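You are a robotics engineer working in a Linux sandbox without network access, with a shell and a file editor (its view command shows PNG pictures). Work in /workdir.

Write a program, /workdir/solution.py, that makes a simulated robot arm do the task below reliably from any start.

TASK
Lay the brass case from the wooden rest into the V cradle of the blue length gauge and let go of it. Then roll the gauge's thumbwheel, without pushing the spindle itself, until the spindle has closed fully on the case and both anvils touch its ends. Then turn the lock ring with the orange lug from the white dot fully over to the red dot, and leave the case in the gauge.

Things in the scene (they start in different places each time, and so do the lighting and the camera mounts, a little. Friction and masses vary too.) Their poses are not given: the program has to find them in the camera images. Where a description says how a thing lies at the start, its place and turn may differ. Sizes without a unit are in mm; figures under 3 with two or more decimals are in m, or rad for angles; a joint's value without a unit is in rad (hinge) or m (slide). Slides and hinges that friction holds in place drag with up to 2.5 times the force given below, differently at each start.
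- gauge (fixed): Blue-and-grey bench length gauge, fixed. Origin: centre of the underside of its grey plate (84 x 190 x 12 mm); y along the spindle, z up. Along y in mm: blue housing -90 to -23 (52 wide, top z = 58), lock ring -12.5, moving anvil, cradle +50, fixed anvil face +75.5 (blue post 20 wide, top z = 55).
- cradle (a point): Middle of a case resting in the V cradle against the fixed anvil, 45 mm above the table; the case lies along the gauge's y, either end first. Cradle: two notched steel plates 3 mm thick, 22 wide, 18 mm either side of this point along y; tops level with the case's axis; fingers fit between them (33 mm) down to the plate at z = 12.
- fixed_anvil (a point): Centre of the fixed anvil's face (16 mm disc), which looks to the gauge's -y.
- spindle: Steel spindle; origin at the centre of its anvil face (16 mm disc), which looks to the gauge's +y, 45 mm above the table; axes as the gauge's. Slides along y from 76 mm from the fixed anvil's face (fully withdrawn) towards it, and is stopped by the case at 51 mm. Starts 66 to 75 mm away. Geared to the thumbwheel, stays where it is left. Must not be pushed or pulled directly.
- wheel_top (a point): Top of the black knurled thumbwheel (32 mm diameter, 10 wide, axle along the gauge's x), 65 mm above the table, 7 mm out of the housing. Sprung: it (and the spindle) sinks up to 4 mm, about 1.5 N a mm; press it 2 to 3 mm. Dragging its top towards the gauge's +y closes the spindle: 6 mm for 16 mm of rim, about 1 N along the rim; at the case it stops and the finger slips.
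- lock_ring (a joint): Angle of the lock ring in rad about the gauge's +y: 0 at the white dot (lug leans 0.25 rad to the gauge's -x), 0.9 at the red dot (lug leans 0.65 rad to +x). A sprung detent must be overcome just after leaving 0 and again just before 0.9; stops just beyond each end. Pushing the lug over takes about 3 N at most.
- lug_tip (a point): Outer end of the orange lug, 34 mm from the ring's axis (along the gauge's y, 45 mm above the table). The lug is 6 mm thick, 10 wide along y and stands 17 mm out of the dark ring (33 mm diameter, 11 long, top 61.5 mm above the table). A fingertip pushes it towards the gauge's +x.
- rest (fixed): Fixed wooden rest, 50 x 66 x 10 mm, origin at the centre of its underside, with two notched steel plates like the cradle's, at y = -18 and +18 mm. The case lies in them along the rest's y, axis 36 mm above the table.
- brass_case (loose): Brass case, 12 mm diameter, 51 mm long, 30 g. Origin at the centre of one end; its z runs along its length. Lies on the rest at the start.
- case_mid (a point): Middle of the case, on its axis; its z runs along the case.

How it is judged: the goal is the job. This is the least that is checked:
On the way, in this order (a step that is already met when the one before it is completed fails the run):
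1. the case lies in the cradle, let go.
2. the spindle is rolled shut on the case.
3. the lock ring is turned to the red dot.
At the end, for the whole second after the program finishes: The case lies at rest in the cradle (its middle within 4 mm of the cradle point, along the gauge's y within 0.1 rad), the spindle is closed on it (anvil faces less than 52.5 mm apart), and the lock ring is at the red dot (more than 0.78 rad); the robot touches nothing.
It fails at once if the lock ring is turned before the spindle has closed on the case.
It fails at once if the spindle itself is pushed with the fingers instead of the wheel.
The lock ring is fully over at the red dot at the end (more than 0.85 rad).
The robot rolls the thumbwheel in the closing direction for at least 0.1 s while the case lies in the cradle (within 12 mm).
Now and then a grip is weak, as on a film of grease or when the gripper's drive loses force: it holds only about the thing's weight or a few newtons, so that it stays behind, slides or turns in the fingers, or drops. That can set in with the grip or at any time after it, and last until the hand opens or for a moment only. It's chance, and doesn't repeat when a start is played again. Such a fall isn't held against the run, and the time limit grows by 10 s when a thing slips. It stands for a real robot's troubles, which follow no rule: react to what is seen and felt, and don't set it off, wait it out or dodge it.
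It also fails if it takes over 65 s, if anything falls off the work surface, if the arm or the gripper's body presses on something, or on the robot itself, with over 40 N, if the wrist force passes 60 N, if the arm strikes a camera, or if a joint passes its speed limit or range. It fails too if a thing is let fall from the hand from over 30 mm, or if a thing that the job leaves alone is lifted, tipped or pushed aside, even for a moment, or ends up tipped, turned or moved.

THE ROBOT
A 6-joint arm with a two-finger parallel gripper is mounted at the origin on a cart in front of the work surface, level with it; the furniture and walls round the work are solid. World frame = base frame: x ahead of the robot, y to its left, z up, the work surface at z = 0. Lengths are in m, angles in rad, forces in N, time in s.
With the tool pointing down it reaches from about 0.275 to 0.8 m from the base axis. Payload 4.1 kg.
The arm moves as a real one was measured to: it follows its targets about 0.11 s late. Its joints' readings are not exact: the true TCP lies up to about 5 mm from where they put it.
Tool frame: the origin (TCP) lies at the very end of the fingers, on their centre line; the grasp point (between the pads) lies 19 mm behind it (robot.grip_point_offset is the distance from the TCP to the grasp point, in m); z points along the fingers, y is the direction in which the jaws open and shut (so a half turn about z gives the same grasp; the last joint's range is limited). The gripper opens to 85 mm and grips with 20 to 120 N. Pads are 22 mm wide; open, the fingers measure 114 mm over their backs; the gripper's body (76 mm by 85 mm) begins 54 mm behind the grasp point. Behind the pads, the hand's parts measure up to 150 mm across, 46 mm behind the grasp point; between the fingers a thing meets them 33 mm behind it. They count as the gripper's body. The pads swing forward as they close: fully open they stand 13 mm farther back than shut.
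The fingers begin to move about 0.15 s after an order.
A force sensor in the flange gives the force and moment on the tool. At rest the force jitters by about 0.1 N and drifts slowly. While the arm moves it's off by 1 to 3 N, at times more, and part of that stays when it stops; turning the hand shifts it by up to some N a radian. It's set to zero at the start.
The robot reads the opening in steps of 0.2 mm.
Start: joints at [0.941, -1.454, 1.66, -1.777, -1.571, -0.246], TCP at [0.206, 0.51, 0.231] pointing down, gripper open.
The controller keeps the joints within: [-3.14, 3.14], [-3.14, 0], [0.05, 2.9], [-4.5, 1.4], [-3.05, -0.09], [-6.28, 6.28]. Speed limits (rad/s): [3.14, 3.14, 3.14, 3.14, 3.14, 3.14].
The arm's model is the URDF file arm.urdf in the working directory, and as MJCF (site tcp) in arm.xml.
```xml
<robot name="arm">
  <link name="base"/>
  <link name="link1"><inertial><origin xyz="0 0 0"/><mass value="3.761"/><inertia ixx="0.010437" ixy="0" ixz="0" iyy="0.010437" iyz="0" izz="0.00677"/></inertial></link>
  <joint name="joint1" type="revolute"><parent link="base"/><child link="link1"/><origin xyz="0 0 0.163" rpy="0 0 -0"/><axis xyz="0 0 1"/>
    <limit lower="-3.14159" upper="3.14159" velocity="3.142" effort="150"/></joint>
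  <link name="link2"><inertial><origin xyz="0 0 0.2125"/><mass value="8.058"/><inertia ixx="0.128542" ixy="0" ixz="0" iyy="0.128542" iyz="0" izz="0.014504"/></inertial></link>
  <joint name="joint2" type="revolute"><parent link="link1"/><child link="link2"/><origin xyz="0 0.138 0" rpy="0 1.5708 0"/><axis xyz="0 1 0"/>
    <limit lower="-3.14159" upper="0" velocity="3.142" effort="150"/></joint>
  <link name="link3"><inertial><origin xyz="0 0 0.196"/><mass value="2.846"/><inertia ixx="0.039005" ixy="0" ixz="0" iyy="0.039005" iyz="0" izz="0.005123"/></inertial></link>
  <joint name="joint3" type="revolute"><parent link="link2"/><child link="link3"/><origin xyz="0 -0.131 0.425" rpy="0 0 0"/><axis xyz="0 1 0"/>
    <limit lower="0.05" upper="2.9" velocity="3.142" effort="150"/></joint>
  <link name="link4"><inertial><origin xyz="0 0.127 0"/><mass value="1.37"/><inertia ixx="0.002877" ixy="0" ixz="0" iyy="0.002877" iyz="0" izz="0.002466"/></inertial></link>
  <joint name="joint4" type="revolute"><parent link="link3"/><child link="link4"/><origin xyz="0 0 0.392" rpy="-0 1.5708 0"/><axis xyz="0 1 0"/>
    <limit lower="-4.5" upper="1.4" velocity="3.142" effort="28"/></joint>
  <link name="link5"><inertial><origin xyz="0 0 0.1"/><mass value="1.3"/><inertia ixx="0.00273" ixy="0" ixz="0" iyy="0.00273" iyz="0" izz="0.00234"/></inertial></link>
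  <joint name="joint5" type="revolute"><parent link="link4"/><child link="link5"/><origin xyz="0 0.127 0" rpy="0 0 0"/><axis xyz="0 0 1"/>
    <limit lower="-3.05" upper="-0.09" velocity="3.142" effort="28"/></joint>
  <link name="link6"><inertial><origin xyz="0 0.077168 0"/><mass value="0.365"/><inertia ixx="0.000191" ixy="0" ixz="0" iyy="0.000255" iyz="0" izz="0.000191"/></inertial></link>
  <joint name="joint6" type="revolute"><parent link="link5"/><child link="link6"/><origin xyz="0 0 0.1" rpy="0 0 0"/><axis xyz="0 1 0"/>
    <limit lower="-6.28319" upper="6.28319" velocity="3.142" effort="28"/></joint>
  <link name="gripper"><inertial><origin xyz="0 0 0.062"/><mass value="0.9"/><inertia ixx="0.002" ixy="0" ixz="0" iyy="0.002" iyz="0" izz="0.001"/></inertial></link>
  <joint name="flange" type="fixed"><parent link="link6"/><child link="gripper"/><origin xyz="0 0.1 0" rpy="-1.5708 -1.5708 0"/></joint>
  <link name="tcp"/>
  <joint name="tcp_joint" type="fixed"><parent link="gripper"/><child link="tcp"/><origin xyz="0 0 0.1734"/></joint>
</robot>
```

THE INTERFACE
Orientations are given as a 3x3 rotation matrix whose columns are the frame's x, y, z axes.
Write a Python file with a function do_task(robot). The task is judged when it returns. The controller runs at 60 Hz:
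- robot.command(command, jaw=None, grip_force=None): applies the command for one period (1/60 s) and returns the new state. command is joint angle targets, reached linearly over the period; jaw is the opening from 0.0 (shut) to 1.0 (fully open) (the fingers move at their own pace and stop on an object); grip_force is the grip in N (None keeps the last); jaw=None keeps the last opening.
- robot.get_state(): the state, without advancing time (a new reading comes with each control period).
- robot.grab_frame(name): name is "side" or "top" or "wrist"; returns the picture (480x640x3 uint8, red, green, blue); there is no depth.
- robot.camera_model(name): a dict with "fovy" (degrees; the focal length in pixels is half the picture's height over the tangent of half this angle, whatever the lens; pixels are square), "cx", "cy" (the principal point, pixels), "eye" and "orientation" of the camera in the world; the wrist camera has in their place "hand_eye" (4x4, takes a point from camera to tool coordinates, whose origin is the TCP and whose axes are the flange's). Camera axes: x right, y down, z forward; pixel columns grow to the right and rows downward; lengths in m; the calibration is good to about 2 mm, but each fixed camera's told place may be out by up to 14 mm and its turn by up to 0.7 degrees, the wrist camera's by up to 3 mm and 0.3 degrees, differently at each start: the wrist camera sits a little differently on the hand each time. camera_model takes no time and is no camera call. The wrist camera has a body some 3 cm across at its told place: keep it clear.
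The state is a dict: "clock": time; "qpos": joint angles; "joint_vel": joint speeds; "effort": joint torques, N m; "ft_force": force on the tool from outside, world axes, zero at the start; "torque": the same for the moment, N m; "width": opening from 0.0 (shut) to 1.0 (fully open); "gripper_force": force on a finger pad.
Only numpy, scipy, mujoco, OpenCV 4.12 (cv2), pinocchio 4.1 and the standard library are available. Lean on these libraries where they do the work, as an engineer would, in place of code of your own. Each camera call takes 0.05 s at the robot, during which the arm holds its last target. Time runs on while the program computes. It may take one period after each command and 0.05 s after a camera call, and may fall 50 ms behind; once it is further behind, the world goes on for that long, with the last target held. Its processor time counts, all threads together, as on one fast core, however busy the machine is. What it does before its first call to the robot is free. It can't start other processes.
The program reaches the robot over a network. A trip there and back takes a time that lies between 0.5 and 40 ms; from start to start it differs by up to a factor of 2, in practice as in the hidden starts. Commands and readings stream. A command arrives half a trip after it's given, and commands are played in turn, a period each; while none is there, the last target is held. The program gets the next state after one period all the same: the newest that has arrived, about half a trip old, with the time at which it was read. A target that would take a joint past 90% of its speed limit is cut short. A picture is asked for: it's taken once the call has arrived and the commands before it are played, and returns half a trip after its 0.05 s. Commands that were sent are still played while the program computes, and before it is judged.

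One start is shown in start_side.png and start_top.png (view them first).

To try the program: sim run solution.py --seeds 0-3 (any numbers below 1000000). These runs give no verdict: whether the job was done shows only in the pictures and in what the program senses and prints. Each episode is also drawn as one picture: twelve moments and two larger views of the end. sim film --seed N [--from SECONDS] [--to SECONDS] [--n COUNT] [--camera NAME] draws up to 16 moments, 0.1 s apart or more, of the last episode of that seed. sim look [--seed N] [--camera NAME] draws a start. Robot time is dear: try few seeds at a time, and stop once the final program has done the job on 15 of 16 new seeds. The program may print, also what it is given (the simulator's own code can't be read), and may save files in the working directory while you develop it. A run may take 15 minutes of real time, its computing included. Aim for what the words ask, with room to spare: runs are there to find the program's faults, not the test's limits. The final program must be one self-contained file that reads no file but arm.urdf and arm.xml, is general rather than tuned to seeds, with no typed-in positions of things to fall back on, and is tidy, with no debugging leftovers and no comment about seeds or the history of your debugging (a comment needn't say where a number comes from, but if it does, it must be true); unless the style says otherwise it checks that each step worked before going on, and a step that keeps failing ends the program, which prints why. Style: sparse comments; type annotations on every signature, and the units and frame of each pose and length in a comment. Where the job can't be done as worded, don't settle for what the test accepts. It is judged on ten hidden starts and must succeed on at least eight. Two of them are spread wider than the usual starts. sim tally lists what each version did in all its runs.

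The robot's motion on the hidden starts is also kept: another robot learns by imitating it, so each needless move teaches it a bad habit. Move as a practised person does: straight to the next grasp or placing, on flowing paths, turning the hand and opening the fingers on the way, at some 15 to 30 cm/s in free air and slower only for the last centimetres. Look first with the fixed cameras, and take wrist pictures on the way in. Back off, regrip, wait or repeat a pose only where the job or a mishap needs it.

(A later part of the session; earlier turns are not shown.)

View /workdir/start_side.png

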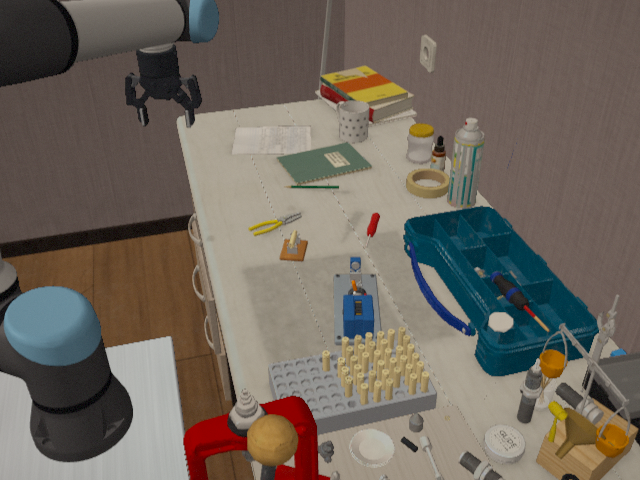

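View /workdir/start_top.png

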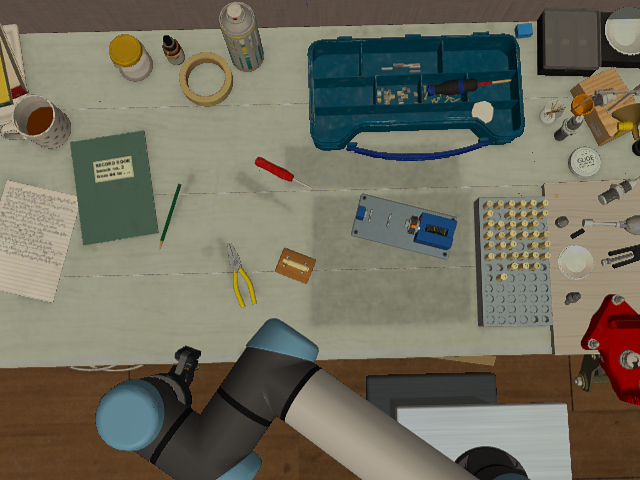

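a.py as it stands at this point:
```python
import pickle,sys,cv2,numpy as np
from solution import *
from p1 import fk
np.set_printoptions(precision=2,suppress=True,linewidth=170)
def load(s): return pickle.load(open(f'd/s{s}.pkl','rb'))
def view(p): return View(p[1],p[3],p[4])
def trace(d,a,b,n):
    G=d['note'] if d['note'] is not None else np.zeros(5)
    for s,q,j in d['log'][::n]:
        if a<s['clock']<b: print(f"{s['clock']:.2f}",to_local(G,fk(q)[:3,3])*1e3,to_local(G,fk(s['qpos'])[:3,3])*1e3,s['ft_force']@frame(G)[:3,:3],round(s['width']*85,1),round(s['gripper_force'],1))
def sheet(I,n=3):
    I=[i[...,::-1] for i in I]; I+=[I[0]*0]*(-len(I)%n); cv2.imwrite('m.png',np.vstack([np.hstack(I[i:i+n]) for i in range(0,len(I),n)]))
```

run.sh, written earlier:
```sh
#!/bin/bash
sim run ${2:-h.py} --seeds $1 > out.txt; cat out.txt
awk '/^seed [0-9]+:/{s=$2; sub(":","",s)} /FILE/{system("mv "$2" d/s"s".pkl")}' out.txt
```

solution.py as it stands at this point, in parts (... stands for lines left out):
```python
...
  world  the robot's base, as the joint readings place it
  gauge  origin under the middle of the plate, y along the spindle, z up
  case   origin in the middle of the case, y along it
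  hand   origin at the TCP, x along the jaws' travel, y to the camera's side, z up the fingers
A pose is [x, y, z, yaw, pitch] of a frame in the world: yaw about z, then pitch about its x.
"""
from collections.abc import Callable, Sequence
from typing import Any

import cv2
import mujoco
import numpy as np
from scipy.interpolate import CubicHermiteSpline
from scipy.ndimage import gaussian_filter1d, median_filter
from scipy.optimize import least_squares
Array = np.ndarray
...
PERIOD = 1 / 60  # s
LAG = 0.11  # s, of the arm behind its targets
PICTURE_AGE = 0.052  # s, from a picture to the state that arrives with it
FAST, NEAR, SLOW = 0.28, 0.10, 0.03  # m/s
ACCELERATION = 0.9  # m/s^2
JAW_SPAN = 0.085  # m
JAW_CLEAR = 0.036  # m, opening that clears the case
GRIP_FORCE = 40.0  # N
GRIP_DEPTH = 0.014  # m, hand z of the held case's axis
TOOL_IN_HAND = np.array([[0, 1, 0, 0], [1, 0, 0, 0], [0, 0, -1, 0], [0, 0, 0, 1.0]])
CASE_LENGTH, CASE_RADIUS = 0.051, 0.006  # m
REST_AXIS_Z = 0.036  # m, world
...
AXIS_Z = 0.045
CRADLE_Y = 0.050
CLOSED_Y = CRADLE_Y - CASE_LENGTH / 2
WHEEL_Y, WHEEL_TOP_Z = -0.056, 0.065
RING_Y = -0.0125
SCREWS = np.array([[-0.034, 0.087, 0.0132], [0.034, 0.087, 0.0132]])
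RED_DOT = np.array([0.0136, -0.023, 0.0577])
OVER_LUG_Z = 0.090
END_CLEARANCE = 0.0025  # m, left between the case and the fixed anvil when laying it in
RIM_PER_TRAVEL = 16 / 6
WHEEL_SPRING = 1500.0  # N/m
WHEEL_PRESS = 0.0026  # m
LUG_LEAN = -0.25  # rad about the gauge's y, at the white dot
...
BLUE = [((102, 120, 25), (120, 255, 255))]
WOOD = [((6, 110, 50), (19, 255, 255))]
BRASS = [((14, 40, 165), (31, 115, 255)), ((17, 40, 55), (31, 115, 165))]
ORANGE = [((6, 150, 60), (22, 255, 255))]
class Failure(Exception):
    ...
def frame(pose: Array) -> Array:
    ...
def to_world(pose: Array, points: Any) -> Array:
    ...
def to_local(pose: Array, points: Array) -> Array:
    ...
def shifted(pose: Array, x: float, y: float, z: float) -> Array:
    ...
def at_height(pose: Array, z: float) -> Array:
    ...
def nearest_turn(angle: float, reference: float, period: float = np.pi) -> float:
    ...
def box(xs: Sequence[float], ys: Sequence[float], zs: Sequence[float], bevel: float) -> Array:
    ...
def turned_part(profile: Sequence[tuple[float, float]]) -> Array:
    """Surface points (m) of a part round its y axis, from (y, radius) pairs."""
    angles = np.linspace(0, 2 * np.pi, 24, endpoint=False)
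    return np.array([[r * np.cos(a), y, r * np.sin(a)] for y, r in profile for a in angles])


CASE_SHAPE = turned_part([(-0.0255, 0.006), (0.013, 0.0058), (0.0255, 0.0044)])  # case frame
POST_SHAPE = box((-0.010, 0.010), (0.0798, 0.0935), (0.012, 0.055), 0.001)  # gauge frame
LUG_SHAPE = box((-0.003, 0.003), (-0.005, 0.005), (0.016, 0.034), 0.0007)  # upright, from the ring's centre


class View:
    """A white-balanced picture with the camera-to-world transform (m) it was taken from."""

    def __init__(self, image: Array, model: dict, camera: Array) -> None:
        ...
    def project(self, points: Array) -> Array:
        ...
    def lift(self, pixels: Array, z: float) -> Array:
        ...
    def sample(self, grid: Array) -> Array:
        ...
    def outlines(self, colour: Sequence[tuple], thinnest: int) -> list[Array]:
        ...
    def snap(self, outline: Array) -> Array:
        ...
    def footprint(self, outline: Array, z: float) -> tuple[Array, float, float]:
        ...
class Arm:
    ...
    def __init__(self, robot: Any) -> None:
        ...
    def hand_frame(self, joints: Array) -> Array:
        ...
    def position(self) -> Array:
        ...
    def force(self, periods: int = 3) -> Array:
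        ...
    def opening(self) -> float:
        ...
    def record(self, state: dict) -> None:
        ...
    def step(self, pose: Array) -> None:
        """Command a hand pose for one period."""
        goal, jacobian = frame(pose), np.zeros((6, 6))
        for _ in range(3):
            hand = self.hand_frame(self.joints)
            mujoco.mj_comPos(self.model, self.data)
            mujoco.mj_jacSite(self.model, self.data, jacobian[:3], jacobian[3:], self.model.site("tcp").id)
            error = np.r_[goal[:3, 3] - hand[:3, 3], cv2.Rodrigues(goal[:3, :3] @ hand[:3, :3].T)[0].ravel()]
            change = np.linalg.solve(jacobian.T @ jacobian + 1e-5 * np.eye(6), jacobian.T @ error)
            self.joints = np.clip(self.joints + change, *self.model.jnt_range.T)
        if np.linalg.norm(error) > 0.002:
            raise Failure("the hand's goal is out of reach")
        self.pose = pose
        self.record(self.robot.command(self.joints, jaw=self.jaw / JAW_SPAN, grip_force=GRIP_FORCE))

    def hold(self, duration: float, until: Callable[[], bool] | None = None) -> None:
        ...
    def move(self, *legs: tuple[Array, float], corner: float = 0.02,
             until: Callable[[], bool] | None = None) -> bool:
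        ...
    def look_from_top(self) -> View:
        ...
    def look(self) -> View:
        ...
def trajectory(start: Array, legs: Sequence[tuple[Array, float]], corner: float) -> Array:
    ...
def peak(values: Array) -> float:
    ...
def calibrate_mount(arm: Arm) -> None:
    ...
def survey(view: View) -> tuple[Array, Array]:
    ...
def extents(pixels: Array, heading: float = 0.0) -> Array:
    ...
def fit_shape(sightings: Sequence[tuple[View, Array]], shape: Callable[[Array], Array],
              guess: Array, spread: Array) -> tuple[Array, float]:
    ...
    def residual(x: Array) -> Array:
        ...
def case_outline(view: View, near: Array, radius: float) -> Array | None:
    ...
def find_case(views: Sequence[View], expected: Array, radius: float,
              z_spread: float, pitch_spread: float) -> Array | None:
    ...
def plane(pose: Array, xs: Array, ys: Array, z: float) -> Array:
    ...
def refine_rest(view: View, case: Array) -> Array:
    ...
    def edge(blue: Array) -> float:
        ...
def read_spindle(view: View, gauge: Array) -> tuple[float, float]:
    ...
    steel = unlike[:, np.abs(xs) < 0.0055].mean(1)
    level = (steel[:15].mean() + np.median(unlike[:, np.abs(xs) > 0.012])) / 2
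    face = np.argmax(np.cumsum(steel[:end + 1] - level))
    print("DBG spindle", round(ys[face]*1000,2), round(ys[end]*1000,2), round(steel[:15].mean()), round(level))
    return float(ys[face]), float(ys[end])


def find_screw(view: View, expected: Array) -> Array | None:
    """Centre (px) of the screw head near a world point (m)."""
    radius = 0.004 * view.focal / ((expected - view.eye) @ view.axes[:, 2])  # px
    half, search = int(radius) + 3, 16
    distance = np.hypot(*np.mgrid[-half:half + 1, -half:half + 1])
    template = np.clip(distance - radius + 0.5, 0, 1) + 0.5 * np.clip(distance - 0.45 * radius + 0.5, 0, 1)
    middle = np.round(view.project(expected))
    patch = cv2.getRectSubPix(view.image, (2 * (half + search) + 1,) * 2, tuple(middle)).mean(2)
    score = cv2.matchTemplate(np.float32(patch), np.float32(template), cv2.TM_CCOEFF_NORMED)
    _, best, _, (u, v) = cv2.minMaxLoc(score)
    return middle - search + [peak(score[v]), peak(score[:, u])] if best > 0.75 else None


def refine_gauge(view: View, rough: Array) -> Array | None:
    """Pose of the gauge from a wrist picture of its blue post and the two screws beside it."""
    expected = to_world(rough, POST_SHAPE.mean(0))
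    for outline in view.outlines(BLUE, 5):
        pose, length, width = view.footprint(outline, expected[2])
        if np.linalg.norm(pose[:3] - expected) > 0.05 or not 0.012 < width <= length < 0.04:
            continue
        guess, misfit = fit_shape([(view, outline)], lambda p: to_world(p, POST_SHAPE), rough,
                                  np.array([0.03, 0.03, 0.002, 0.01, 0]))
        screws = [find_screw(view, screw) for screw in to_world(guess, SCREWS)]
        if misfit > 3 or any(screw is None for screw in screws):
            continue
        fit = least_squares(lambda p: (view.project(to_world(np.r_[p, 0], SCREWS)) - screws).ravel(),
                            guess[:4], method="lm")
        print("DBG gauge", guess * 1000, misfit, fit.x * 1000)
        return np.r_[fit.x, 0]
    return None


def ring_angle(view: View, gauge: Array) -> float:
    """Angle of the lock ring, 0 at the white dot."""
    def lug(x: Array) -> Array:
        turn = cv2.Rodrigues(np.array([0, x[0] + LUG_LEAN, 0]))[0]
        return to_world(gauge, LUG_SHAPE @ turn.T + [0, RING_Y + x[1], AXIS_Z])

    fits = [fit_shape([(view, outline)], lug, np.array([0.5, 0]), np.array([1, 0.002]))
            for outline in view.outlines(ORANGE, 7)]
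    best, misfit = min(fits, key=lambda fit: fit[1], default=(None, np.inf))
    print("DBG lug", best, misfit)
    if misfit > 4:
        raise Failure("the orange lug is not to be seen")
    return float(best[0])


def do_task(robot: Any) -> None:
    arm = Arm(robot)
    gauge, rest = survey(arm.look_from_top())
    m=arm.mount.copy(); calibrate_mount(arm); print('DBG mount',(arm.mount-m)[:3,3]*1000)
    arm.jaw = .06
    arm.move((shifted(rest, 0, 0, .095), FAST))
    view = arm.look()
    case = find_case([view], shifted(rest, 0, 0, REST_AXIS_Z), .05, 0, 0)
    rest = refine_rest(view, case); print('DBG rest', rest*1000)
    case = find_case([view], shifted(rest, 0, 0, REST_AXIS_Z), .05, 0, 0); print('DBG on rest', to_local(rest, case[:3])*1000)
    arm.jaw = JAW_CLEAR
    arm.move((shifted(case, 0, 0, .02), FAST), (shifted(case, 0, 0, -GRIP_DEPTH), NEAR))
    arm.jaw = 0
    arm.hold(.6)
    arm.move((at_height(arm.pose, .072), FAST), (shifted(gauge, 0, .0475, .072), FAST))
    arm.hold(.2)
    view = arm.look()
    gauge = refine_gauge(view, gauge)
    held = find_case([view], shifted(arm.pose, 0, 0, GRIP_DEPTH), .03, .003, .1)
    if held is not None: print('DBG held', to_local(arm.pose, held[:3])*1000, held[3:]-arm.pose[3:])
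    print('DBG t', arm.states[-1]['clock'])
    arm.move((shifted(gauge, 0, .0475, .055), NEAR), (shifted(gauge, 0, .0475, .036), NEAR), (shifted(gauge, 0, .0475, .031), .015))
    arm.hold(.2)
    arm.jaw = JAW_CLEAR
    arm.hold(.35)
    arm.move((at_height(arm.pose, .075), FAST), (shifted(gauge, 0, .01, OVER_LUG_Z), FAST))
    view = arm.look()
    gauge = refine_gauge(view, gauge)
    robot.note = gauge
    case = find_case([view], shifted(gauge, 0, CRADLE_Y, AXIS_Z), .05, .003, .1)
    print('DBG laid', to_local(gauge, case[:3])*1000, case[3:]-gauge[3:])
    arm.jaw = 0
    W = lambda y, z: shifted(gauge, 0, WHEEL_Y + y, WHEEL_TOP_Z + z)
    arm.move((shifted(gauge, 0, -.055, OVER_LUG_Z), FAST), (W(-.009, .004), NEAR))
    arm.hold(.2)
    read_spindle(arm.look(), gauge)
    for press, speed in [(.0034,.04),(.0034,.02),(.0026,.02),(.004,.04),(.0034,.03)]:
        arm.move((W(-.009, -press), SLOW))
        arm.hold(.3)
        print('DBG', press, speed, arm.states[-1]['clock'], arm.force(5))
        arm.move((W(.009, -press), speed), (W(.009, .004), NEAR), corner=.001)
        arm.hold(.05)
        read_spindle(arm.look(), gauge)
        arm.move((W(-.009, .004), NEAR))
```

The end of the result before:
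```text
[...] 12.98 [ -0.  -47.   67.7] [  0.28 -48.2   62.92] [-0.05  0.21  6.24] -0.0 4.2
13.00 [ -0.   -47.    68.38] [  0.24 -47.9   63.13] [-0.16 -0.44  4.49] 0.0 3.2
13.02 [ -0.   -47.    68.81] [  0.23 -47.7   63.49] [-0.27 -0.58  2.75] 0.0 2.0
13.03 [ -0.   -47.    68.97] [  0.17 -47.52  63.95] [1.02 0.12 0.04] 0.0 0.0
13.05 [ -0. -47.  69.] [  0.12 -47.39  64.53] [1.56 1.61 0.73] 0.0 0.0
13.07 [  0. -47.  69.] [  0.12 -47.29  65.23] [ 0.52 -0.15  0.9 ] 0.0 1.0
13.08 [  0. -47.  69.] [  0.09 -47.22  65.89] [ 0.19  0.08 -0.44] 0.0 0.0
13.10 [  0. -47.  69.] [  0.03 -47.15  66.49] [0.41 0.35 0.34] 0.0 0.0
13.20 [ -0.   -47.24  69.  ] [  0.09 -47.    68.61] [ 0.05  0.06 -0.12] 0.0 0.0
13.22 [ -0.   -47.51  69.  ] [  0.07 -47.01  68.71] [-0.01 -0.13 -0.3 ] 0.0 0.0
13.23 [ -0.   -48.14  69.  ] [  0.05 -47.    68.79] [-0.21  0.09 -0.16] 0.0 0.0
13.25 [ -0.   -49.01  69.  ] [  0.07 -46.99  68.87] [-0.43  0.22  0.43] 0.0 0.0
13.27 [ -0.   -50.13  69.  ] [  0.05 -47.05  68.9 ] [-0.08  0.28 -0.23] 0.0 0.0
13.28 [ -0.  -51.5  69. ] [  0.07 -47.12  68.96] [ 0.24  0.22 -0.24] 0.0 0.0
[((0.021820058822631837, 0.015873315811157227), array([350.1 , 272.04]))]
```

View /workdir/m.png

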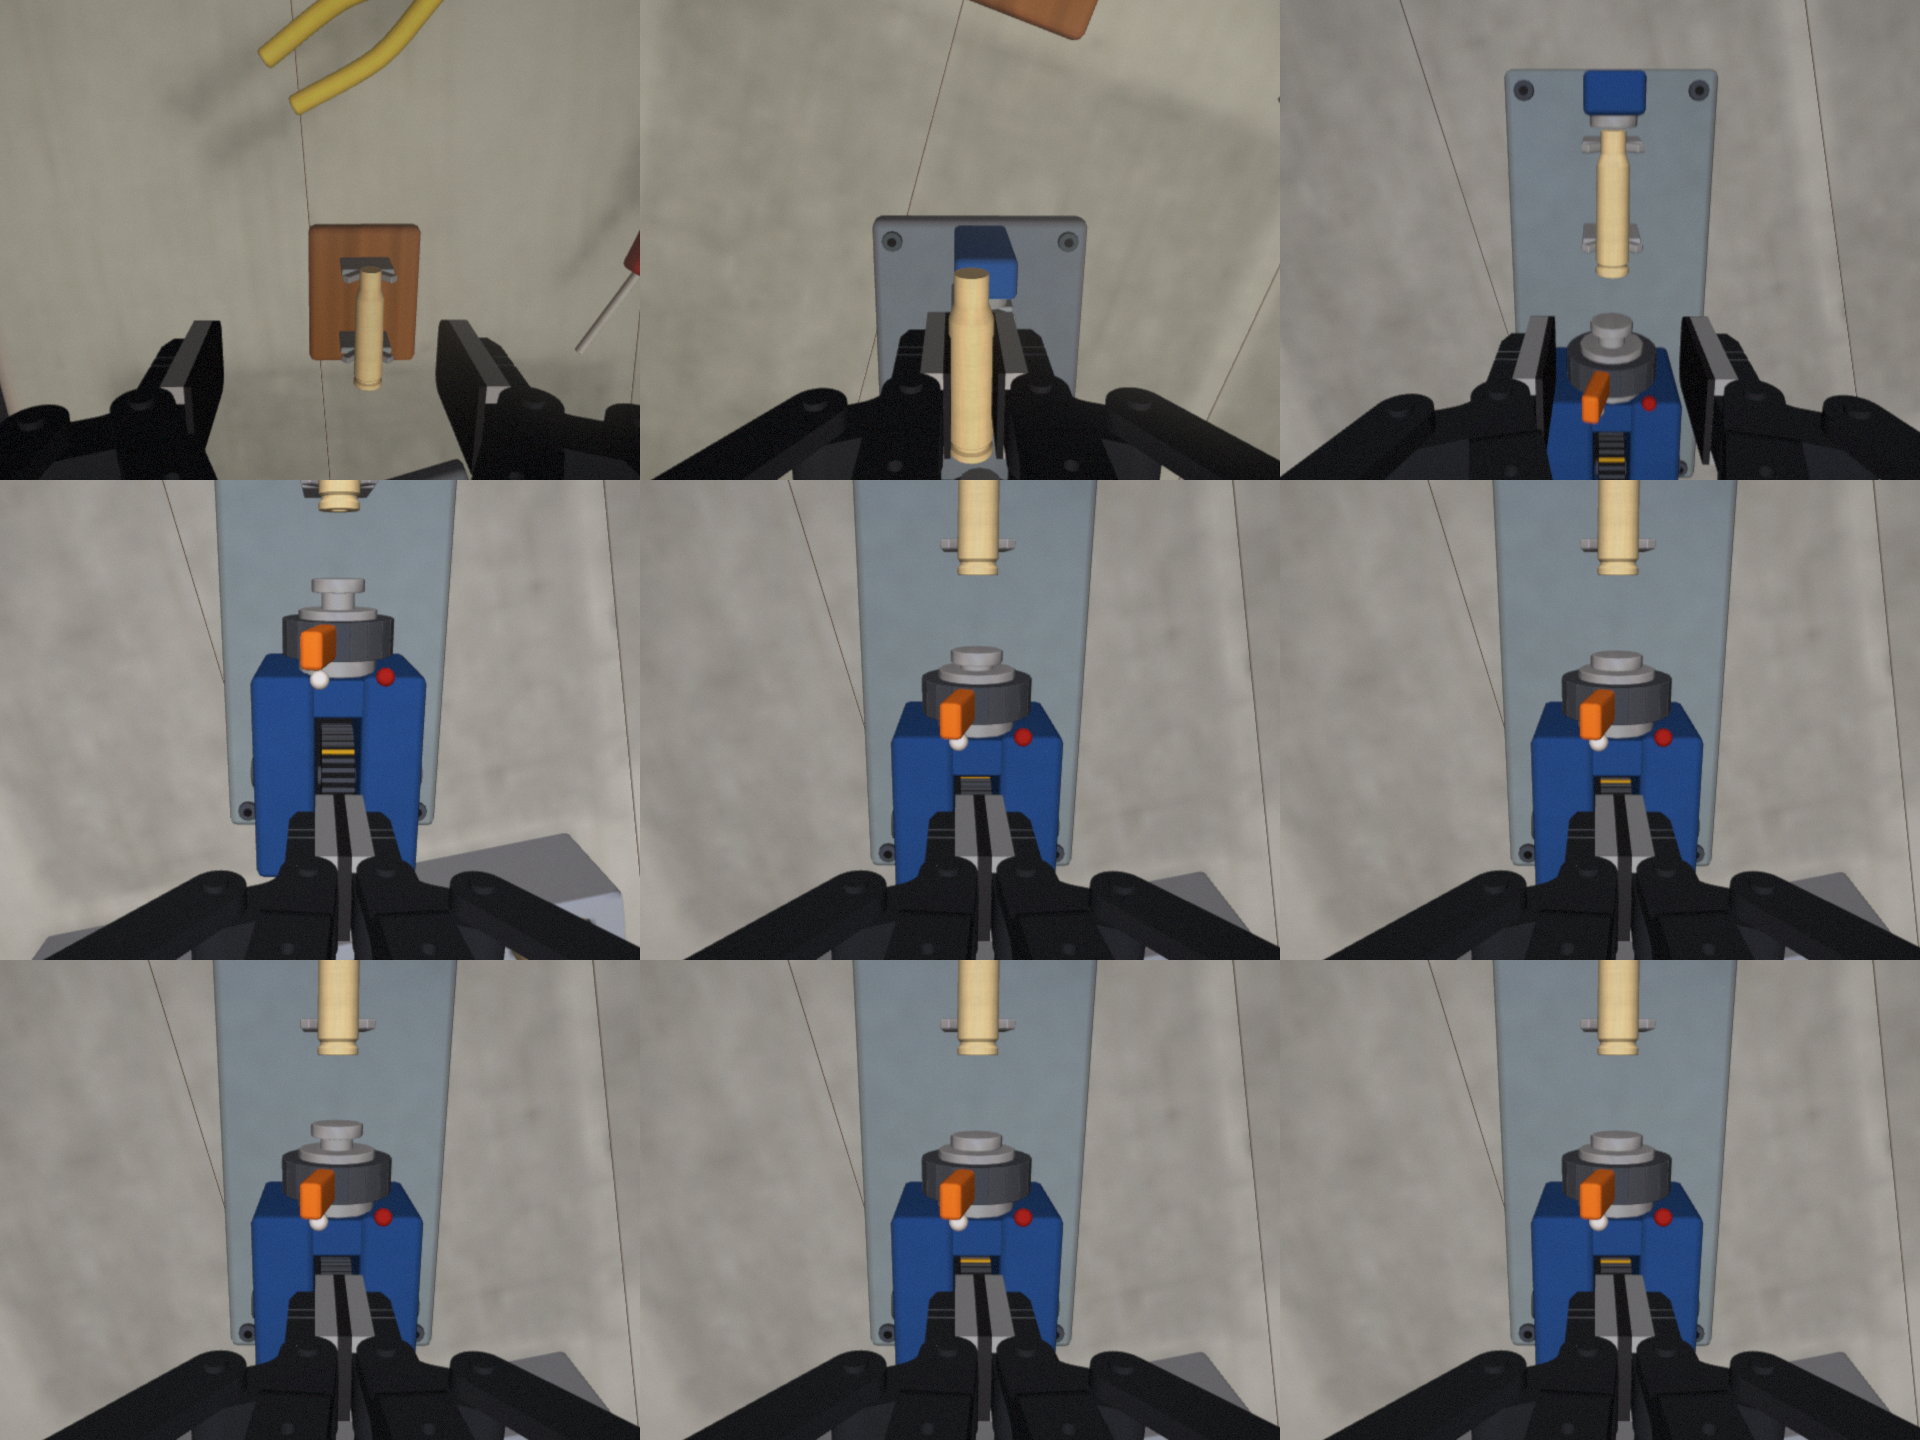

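```bash
cd /workdir; python - <<'E'
s=open('solution.py').read()
a=s.index("def find_screw("); b=s.index("def ring_angle")
s=s[:a]+'''def refine_gauge(view: View, rough: Array) -> Array | None:
    """Pose of the gauge from a wrist picture of the two screws beside its post."""
    expected = view.project(to_world(rough, SCREWS))
    scale = np.linalg.norm(expected[1] - expected[0]) / np.ptp(SCREWS[:, 0])  # px/m
    radius = 0.004 * scale  # px
    half = int(radius) + 3
    distance = np.hypot(*np.mgrid[-half:half + 1, -half:half + 1])
    head = np.clip(distance - radius + 0.5, 0, 1) + 0.5 * np.clip(distance - 0.45 * radius + 0.5, 0, 1)
    grey = np.float32(cv2.cvtColor(view.image, cv2.COLOR_RGB2GRAY))
    score = np.pad(cv2.matchTemplate(grey, np.float32(head), cv2.TM_CCOEFF_NORMED), half)
    spots = [[u - 1 + peak(score[v, u - 1:u + 2]), v - 1 + peak(score[v - 1:v + 2, u])]
             for v, u in np.argwhere((score > 0.78) & (score == cv2.dilate(score, np.ones((9, 9)))))]
    for pair in map(np.array, permutations(spots, 2)):
        offsets = (pair - expected) / scale
        if np.linalg.norm(offsets[0]) < 0.05 and np.linalg.norm(offsets[1] - offsets[0]) < 0.006:
            fit = least_squares(lambda p: (view.project(to_world(np.r_[p, 0], SCREWS)) - pair).ravel(),
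                                rough[:4], method="lm")
            print("DBG gauge", (fit.x-rough[:4]) * 1000, [round(float(score[round(v),round(u)]),2) for u,v in spots])
            return np.r_[fit.x, 0]
    return None


'''+s[b:]
s=s.replace("from typing","from itertools import permutations\nfrom typing")
s='\n'.join(l for l in s.split('\n') if not l.startswith('POST_SHAPE'))
a=s.index("    for press, speed in")
s=s[:a]+'''    global GRIP_FORCE
    face = read_spindle(arm.look(), gauge)[0]
    for jaw, GRIP_FORCE, x, press, speed in [(0,40,0,.0017,.03),(0,120,0,.0017,.03),(0,20,0,.0017,.03),(.002,40,0,.0017,.03),(.002,120,0,.0017,.03),(.002,20,0,.0017,.03),(0,40,.006,.0017,.03),(0,40,-.006,.0017,.03),(.01,40,.008,.0017,.03),(.01,40,-.008,.0017,.03),(.005,40,0,.0017,.03),(0,40,0,.0011,.03),(0,40,0,.0005,.03),(0,40,0,.0011,.07)]:
        w = 1 if face < .0135 else -1
        W = lambda y, z: shifted(gauge, x, WHEEL_Y + w*y, WHEEL_TOP_Z + z)
        arm.jaw = jaw
        arm.move((W(-.009, .004), NEAR)); arm.hold(.3); f0=arm.force(8)
        arm.move((W(-.009, -press), SLOW))
        arm.hold(.55)
        F=np.array([s['ft_force'] for s in arm.states[-16:]])-f0; n=len(arm.states)
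        arm.move((W(.009, -press), speed), (W(.009, .004), NEAR), corner=.001)
        F2=(np.array([s['ft_force'] for s in arm.states[n+8:-6]])-f0)@frame(gauge)[:3,:3]
        arm.hold(.05)
        new=read_spindle(arm.look(), gauge)[0]
        print('EXP', jaw, GRIP_FORCE, x, press, speed, w, 'static %.1f+-%.1f'%(F[:,2].mean(),F[:,2].std()), 'moving', F2.mean(0).round(1), F2[:,2].std().round(1), 'travel %.1f'%(w*(new-face)*1000))
        face=new
'''
open('solution.py','w').write(s)
E
./run.sh 1-2 | grep -v 'DBG spi'
```

```text
seed 1: ran (38.46 s, 0.08 s of it while the program computed)
  peaks (forces smoothed over 0.04 s; joint_speed as a share of its limit): {'wrist_N': 5.54, 'joint_speed': 0.38}
  printed:
    DBG tips [167.8 333.1 493.2 332.5] [ 0.    -0.461 -0.     0.461] [ 2.021  1.411 -2.356]
    DBG mount [ 2.021  1.411 -2.356]
    DBG case [433.017 345.736  36.    -85.616   0.   ] 1.6271059101761634
    DBG rest [433.052 350.073  -0.931 -85.616   0.   ]
    DBG case [433.086 345.293  35.069 -85.853   0.   ] 1.4314468855457947
    DBG on rest [ 0.443 -4.759 36.   ]
    DBG gauge [ 11.856 -22.666   0.511  -2.053] [0.94, 0.93]
    DBG case [438.444 221.926  86.707 279.672   2.112] 0.5597691825272804
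    DBG held [ 0.125  1.412 14.707] [0.011 0.002]
    DBG t 4.275
    DBG gauge [-0.307  0.183 -0.158 -0.958] [0.95, 0.94]
    DBG case [450.117 199.227  42.847 264.603  67.453] 0.5742389631302637
    DBG laid [ 0.04  48.671 42.494] [-0.001  0.067]
    EXP 0 40 0 0.0017 0.03 1 static 4.1+-2.2 moving [ 0.2 -0.5  4.1] 2.5 travel 4.1
    EXP 0 120 0 0.0017 0.03 1 static 4.6+-2.4 moving [ 0.3 -0.8  4.9] 2.5 travel 2.7
    EXP 0 20 0 0.0017 0.03 1 static 5.1+-2.4 moving [ 0.1 -0.7  4.3] 2.5 travel 2.6
    EXP 0.002 40 0 0.0017 0.03 1 static 4.5+-2.5 moving [-0.2 -0.8  4.4] 2.7 travel 2.7
    EXP 0.002 120 0 0.0017 0.03 -1 static 4.1+-1.6 moving [0.1 1.4 4.8] 2.3 travel 5.4
    EXP 0.002 20 0 0.0017 0.03 1 static 4.6+-2.4 moving [-0.1 -0.6  4.5] 2.6 travel 4.1
    EXP 0 40 0.006 0.0017 0.03 -1 static 3.6+-0.5 moving [-0.3  1.3  4.1] 2.0 travel 6.0
    EXP 0 40 -0.006 0.0017 0.03 1 static 4.2+-2.1 moving [-0.2 -0.7  4. ] 2.3 travel 4.9
    EXP 0.01 40 0.008 0.0017 0.03 1 static 4.1+-2.7 moving [-0.4 -0.6  4.2] 2.8 travel 2.8
    EXP 0.01 40 -0.008 0.0017 0.03 -1 static 4.3+-1.4 moving [0.2 0.7 4.5] 2.5 travel 5.8
    EXP 0.005 40 0 0.0017 0.03 1 static 4.6+-2.2 moving [ 0.1 -0.5  4.4] 2.5 travel 4.6
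    EXP 0 40 0 0.0011 0.03 -1 static 3.5+-1.5 moving [-0.   1.2  4. ] 1.9 travel 4.7
    EXP 0 40 0 0.0005 0.03 1 static 3.1+-1.5 moving [ 0.2 -1.1  3.1] 1.7 travel 3.4
    EXP 0 40 0 0.0011 0.07 -1 static 3.5+-1.4 moving [0.4 1.4 3.5] 1.8 travel 4.9
    FILE d/r_8852.pkl
seed 2: ran (38.7 s, 0.05 s of it while the program computed)
  peaks (forces smoothed over 0.04 s; joint_speed as a share of its limit): {'wrist_N': 4.75, 'joint_speed': 0.22}
  printed:
    DBG tips [178.2 335.  501.3 335.5] [-0.     0.099  0.    -0.099] [-0.451  2.49  -1.582]
    DBG mount [-0.451  2.49  -1.582]
    DBG case [ 472.532  374.925   36.    -359.015    0.   ] 0.7302732069893002
    DBG rest [ 472.569  374.354   -0.982 -359.015    0.   ]
    DBG case [ 472.423  374.554   35.018 -359.162    0.   ] 0.7092524024809532
    DBG on rest [-0.207  0.136 36.   ]
    DBG gauge [-9.625 -5.973  0.808 -2.09 ] [0.97, 0.97]
    DBG case [ 483.003  171.566   86.5   -252.464  -25.699] 0.23154609905153944
    DBG held [ 0.103  0.289 14.5  ] [-0.002 -0.026]
    DBG t 4.65
    DBG gauge [-0.072 -0.106 -0.207  0.439] [0.97, 0.97]
    DBG case [ 473.259  165.428   43.659 -249.856  100.806] 0.853026871705851
    DBG laid [-0.006 47.72  43.057] [0.002 0.101]
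    EXP 0 40 0 0.0017 0.03 1 static 3.4+-2.1 moving [ 0.3 -0.6  3.4] 2.1 travel 4.0
    EXP 0 120 0 0.0017 0.03 1 static 4.3+-2.0 moving [ 0.  -0.5  3.9] 2.2 travel 2.7
    EXP 0 20 0 0.0017 0.03 1 static 4.0+-2.1 moving [ 0.1 -0.5  3.8] 2.3 travel 2.7
    EXP 0.002 40 0 0.0017 0.03 -1 static 4.0+-1.3 moving [-0.1  1.1  4.5] 1.9 travel 4.7
    EXP 0.002 120 0 0.0017 0.03 1 static 3.9+-2.0 moving [-0.1 -0.8  4. ] 2.3 travel 4.1
    EXP 0.002 20 0 0.0017 0.03 -1 static 3.6+-1.0 moving [0.2 0.6 3.7] 1.9 travel 4.9
    EXP 0 40 0.006 0.0017 0.03 1 static 3.9+-1.9 moving [ 0.3 -0.8  4.1] 2.0 travel 4.6
    EXP 0 40 -0.006 0.0017 0.03 1 static 3.7+-1.8 moving [ 0.3 -1.   3.6] 2.0 travel 2.9
    EXP 0.01 40 0.008 0.0017 0.03 -1 static 4.2+-1.5 moving [-0.1  0.4  4.3] 2.5 travel 5.0
    EXP 0.01 40 -0.008 0.0017 0.03 1 static 3.9+-2.0 moving [ 0.4 -0.2  3.9] 2.2 travel 4.4
    EXP 0.005 40 0 0.0017 0.03 -1 static 3.8+-0.2 moving [-0.4  1.   4.1] 1.1 travel 6.7
    EXP 0 40 0 0.0011 0.03 1 static 3.1+-1.6 moving [-0.3 -0.9  3.2] 1.7 travel 3.6
    EXP 0 40 0 0.0005 0.03 1 static 2.1+-1.2 moving [-0.2 -0.5  2. ] 1.3 travel 1.8
    EXP 0 40 0 0.0011 0.07 -1 static 3.0+-1.3 moving [-0.4  1.6  3.4] 1.3 travel 4.4
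    FILE d/r_91176.pkl
seed 1 drawn, picture: /workdir/pics/film_13_1.png
seed 2 drawn, picture: /workdir/pics/film_13_2.png
2 run
```

```bash
cd /workdir; python - <<'E'
s=open('solution.py').read()
s=s.replace("        goal, jacobian = frame(pose), np.zeros((6, 6))\n","        goal, jacobian = frame(pose), np.zeros((6, 6))\n        self.r=getattr(self,'r',0); self.r+=np.clip(getattr(self,'roll',0)-self.r,-.008,.008); goal[:3,:3]=goal[:3,:3]@cv2.Rodrigues(np.array([0,self.r,0.]))[0] # DBG\n")
a=s.index("    for jaw, GRIP_FORCE")
s=s[:a]+'''    for roll, x, press, speed in [(0,0,.0017,.04),(0,0,.0017,.08),(0,0,.002,.12),(.04,.004,.0017,.04),(.12,.005,.0011,.04),(.12,.005,.0011,.08),(.3,.006,0,.04),(-.04,-.004,.0017,.04),(-.12,-.005,.0011,.04),(-.3,-.006,0,.04),(-.12,0,.0012,.04),(0,0,.0017,.06)]:
        arm.roll = roll
        if face > .014:
            W = lambda y, z: shifted(gauge, x, WHEEL_Y - y, WHEEL_TOP_Z + z)
            arm.move((W(-.009, .005), NEAR)); arm.hold(2, lambda: abs(arm.r-roll)<1e-6)
            while face > .009:
                arm.move((W(-.009, .005), NEAR),(W(-.009, -press), SLOW),(W(.009, -press), .06), (W(.009, .005), NEAR), corner=.001)
                face=read_spindle(arm.look(), gauge)[0]
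        W = lambda y, z: shifted(gauge, x, WHEEL_Y + y, WHEEL_TOP_Z + z)
        arm.move((W(-.009, .005), NEAR)); arm.hold(2, lambda: abs(arm.r-roll)<1e-6); arm.hold(.3); f0=arm.force(8); face=read_spindle(arm.look(), gauge)[0]
        n=len(arm.states)
        arm.move((W(-.009, -press), .05),(W(.009, -press), speed), (W(.009, .005), NEAR),(W(-.009, .005), NEAR), corner=.001)
        F2=(np.array([s['ft_force'] for s in arm.states[n:] if to_local(gauge,arm.hand_frame(s['qpos'])[:3,3])[2]<WHEEL_TOP_Z-press+.0007])-f0)@frame(gauge)[:3,:3]
        arm.hold(.15)
        new=read_spindle(arm.look(), gauge)[0]
        print('EXP', roll, x, press, speed, 'moving', F2.mean(0).round(1), F2[:,2].std().round(1), 'from %.1f travel %.1f'%(face*1000,(new-face)*1000))
        face=new
'''
open('solution.py','w').write(s)
E
./run.sh 2-3 | grep -v 'DBG spi'
```

```text
seed 2: stopped at 65.00 s: out of time (65.0 s)
  peaks (forces smoothed over 0.04 s; joint_speed as a share of its limit): {'wrist_N': 4.69, 'joint_speed': 0.24}
  printed:
    DBG tips [178.2 335.  501.3 335.5] [-0.     0.099  0.    -0.099] [-0.451  2.49  -1.582]
    DBG mount [-0.451  2.49  -1.582]
    DBG case [ 472.532  374.925   36.    -359.015    0.   ] 0.7302732069893002
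    DBG rest [ 472.569  374.354   -0.982 -359.015    0.   ]
    DBG case [ 472.423  374.554   35.018 -359.162    0.   ] 0.7092524024809532
    DBG on rest [-0.207  0.136 36.   ]
    DBG gauge [-9.623 -5.969  0.812 -2.091] [0.97, 0.97]
    DBG case [ 483.067  171.464   86.255 -249.847  -25.462] 0.4688921362102719
    DBG held [ 0.19   0.206 14.255] [ 0.    -0.025]
    DBG t 4.65
    DBG gauge [-0.08  -0.113 -0.217  0.392] [0.97, 0.97]
    DBG case [ 473.262  165.406   43.633 -250.468  101.338] 0.8744231032129268
    DBG laid [ 0.004 47.704 43.039] [0.001 0.101]
    EXP 0 0 0.0017 0.04 moving [ 0.2 -0.7  3.2] 2.1 from 4.9 travel 2.1
    EXP 0 0 0.0017 0.08 moving [-0.  -1.1  3.3] 2.3 from 7.0 travel 2.9
    EXP 0 0 0.002 0.12 moving [ 0.  -1.   4.4] 2.3 from 10.0 travel 3.4
    EXP 0.04 0.004 0.0017 0.04 moving [ 0.2 -1.1  3.2] 2.0 from 13.4 travel 4.2
    EXP 0.12 0.005 0.0011 0.04 moving [-0.9 -1.3  2.8] 0.4 from 5.2 travel 6.1
    EXP 0.12 0.005 0.0011 0.08 moving [-0.8 -1.1  2. ] 0.5 from 11.2 travel 6.4
    EXP 0.3 0.006 0 0.04 moving [ 0.  -0.3  1.3] 1.8 from 8.8 travel -2.9
    EXP -0.04 -0.004 0.0017 0.04 moving [-0.9 -0.9  3.1] 1.7 from 5.9 travel 4.6
    EXP -0.12 -0.005 0.0011 0.04 moving [-1.2 -1.5  2.2] 0.6 from 10.6 travel 6.1
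    FILE d/r_91176.pkl
seed 3: ran (36.19 s, 0.1 s of it while the program computed)
  peaks (forces smoothed over 0.04 s; joint_speed as a share of its limit): {'wrist_N': 6.52, 'joint_speed': 0.31}
  printed:
    DBG tips [174.7 328.9 502.8 329.2] [-0.     0.024  0.    -0.024] [-0.083 -0.018 -3.137]
    DBG mount [-0.083 -0.018 -3.137]
    DBG case [ 419.299  409.264   36.    -276.457    0.   ] 0.6860344517952509
    DBG rest [ 420.048  412.511   -0.742 -276.457    0.   ]
    DBG case [ 419.275  409.032   35.258 -276.588    0.   ] 0.5415834812340965
    DBG on rest [ 0.206 -3.557 36.   ]
    DBG gauge [ 0.262  9.611  0.525 -7.419] [0.95, 0.95]
    DBG case [434.993 209.589  86.787  56.354  -9.772] 0.44505794055307585
    DBG held [ 0.2    0.875 14.787] [ 0.004 -0.01 ]
    DBG t 4.4083
    DBG gauge [-0.202  0.169 -0.309 -0.419] [0.92, 0.95]
    DBG case [435.445 219.055  43.316  43.022  50.964] 0.478372967399856
    DBG laid [ 0.199 48.044 43.1  ] [-0.002  0.051]
    EXP 0 0 0.0017 0.04 moving [-0.1 -0.7  4.2] 2.3 from 4.6 travel 2.8
    EXP 0 0 0.0017 0.08 moving [ 0.1 -0.8  4.1] 2.2 from 7.3 travel 3.1
    EXP 0 0 0.002 0.12 moving [-0.6 -0.9  4.3] 2.5 from 10.3 travel 3.6
    EXP 0.04 0.004 0.0017 0.04 moving [ 0.  -1.1  4. ] 2.2 from 13.6 travel 4.1
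    EXP 0.12 0.005 0.0011 0.04 moving [-0.3 -0.8  3.4] 0.6 from 5.1 travel 6.1
    EXP 0.12 0.005 0.0011 0.08 moving [-0.1 -1.3  3. ] 0.6 from 11.7 travel 6.0
    EXP 0.3 0.006 0 0.04 moving [-0.5  0.6  3.8] 4.5 from 6.0 travel -4.3
    EXP -0.04 -0.004 0.0017 0.04 moving [-0.5 -1.4  3.8] 1.5 from 1.8 travel 4.7
    EXP -0.12 -0.005 0.0011 0.04 moving [-0.8 -0.8  2.7] 0.4 from 6.1 travel 6.4
    EXP -0.3 -0.006 0 0.04 moving [-0.1 -0.4  0.6] 0.5 from 12.6 travel 1.2
    EXP -0.12 0 0.0012 0.04 moving [-1.5 -1.7  3.6] 0.7 from 13.8 travel 6.5
    EXP 0 0 0.0017 0.06 moving [ 0.1 -0.7  4.6] 2.3 from 9.2 travel 2.5
    FILE d/r_52527.pkl
seed 2 drawn, picture: /workdir/pics/film_15_2.png
seed 3 drawn, picture: /workdir/pics/film_15_3.png
2 run
```

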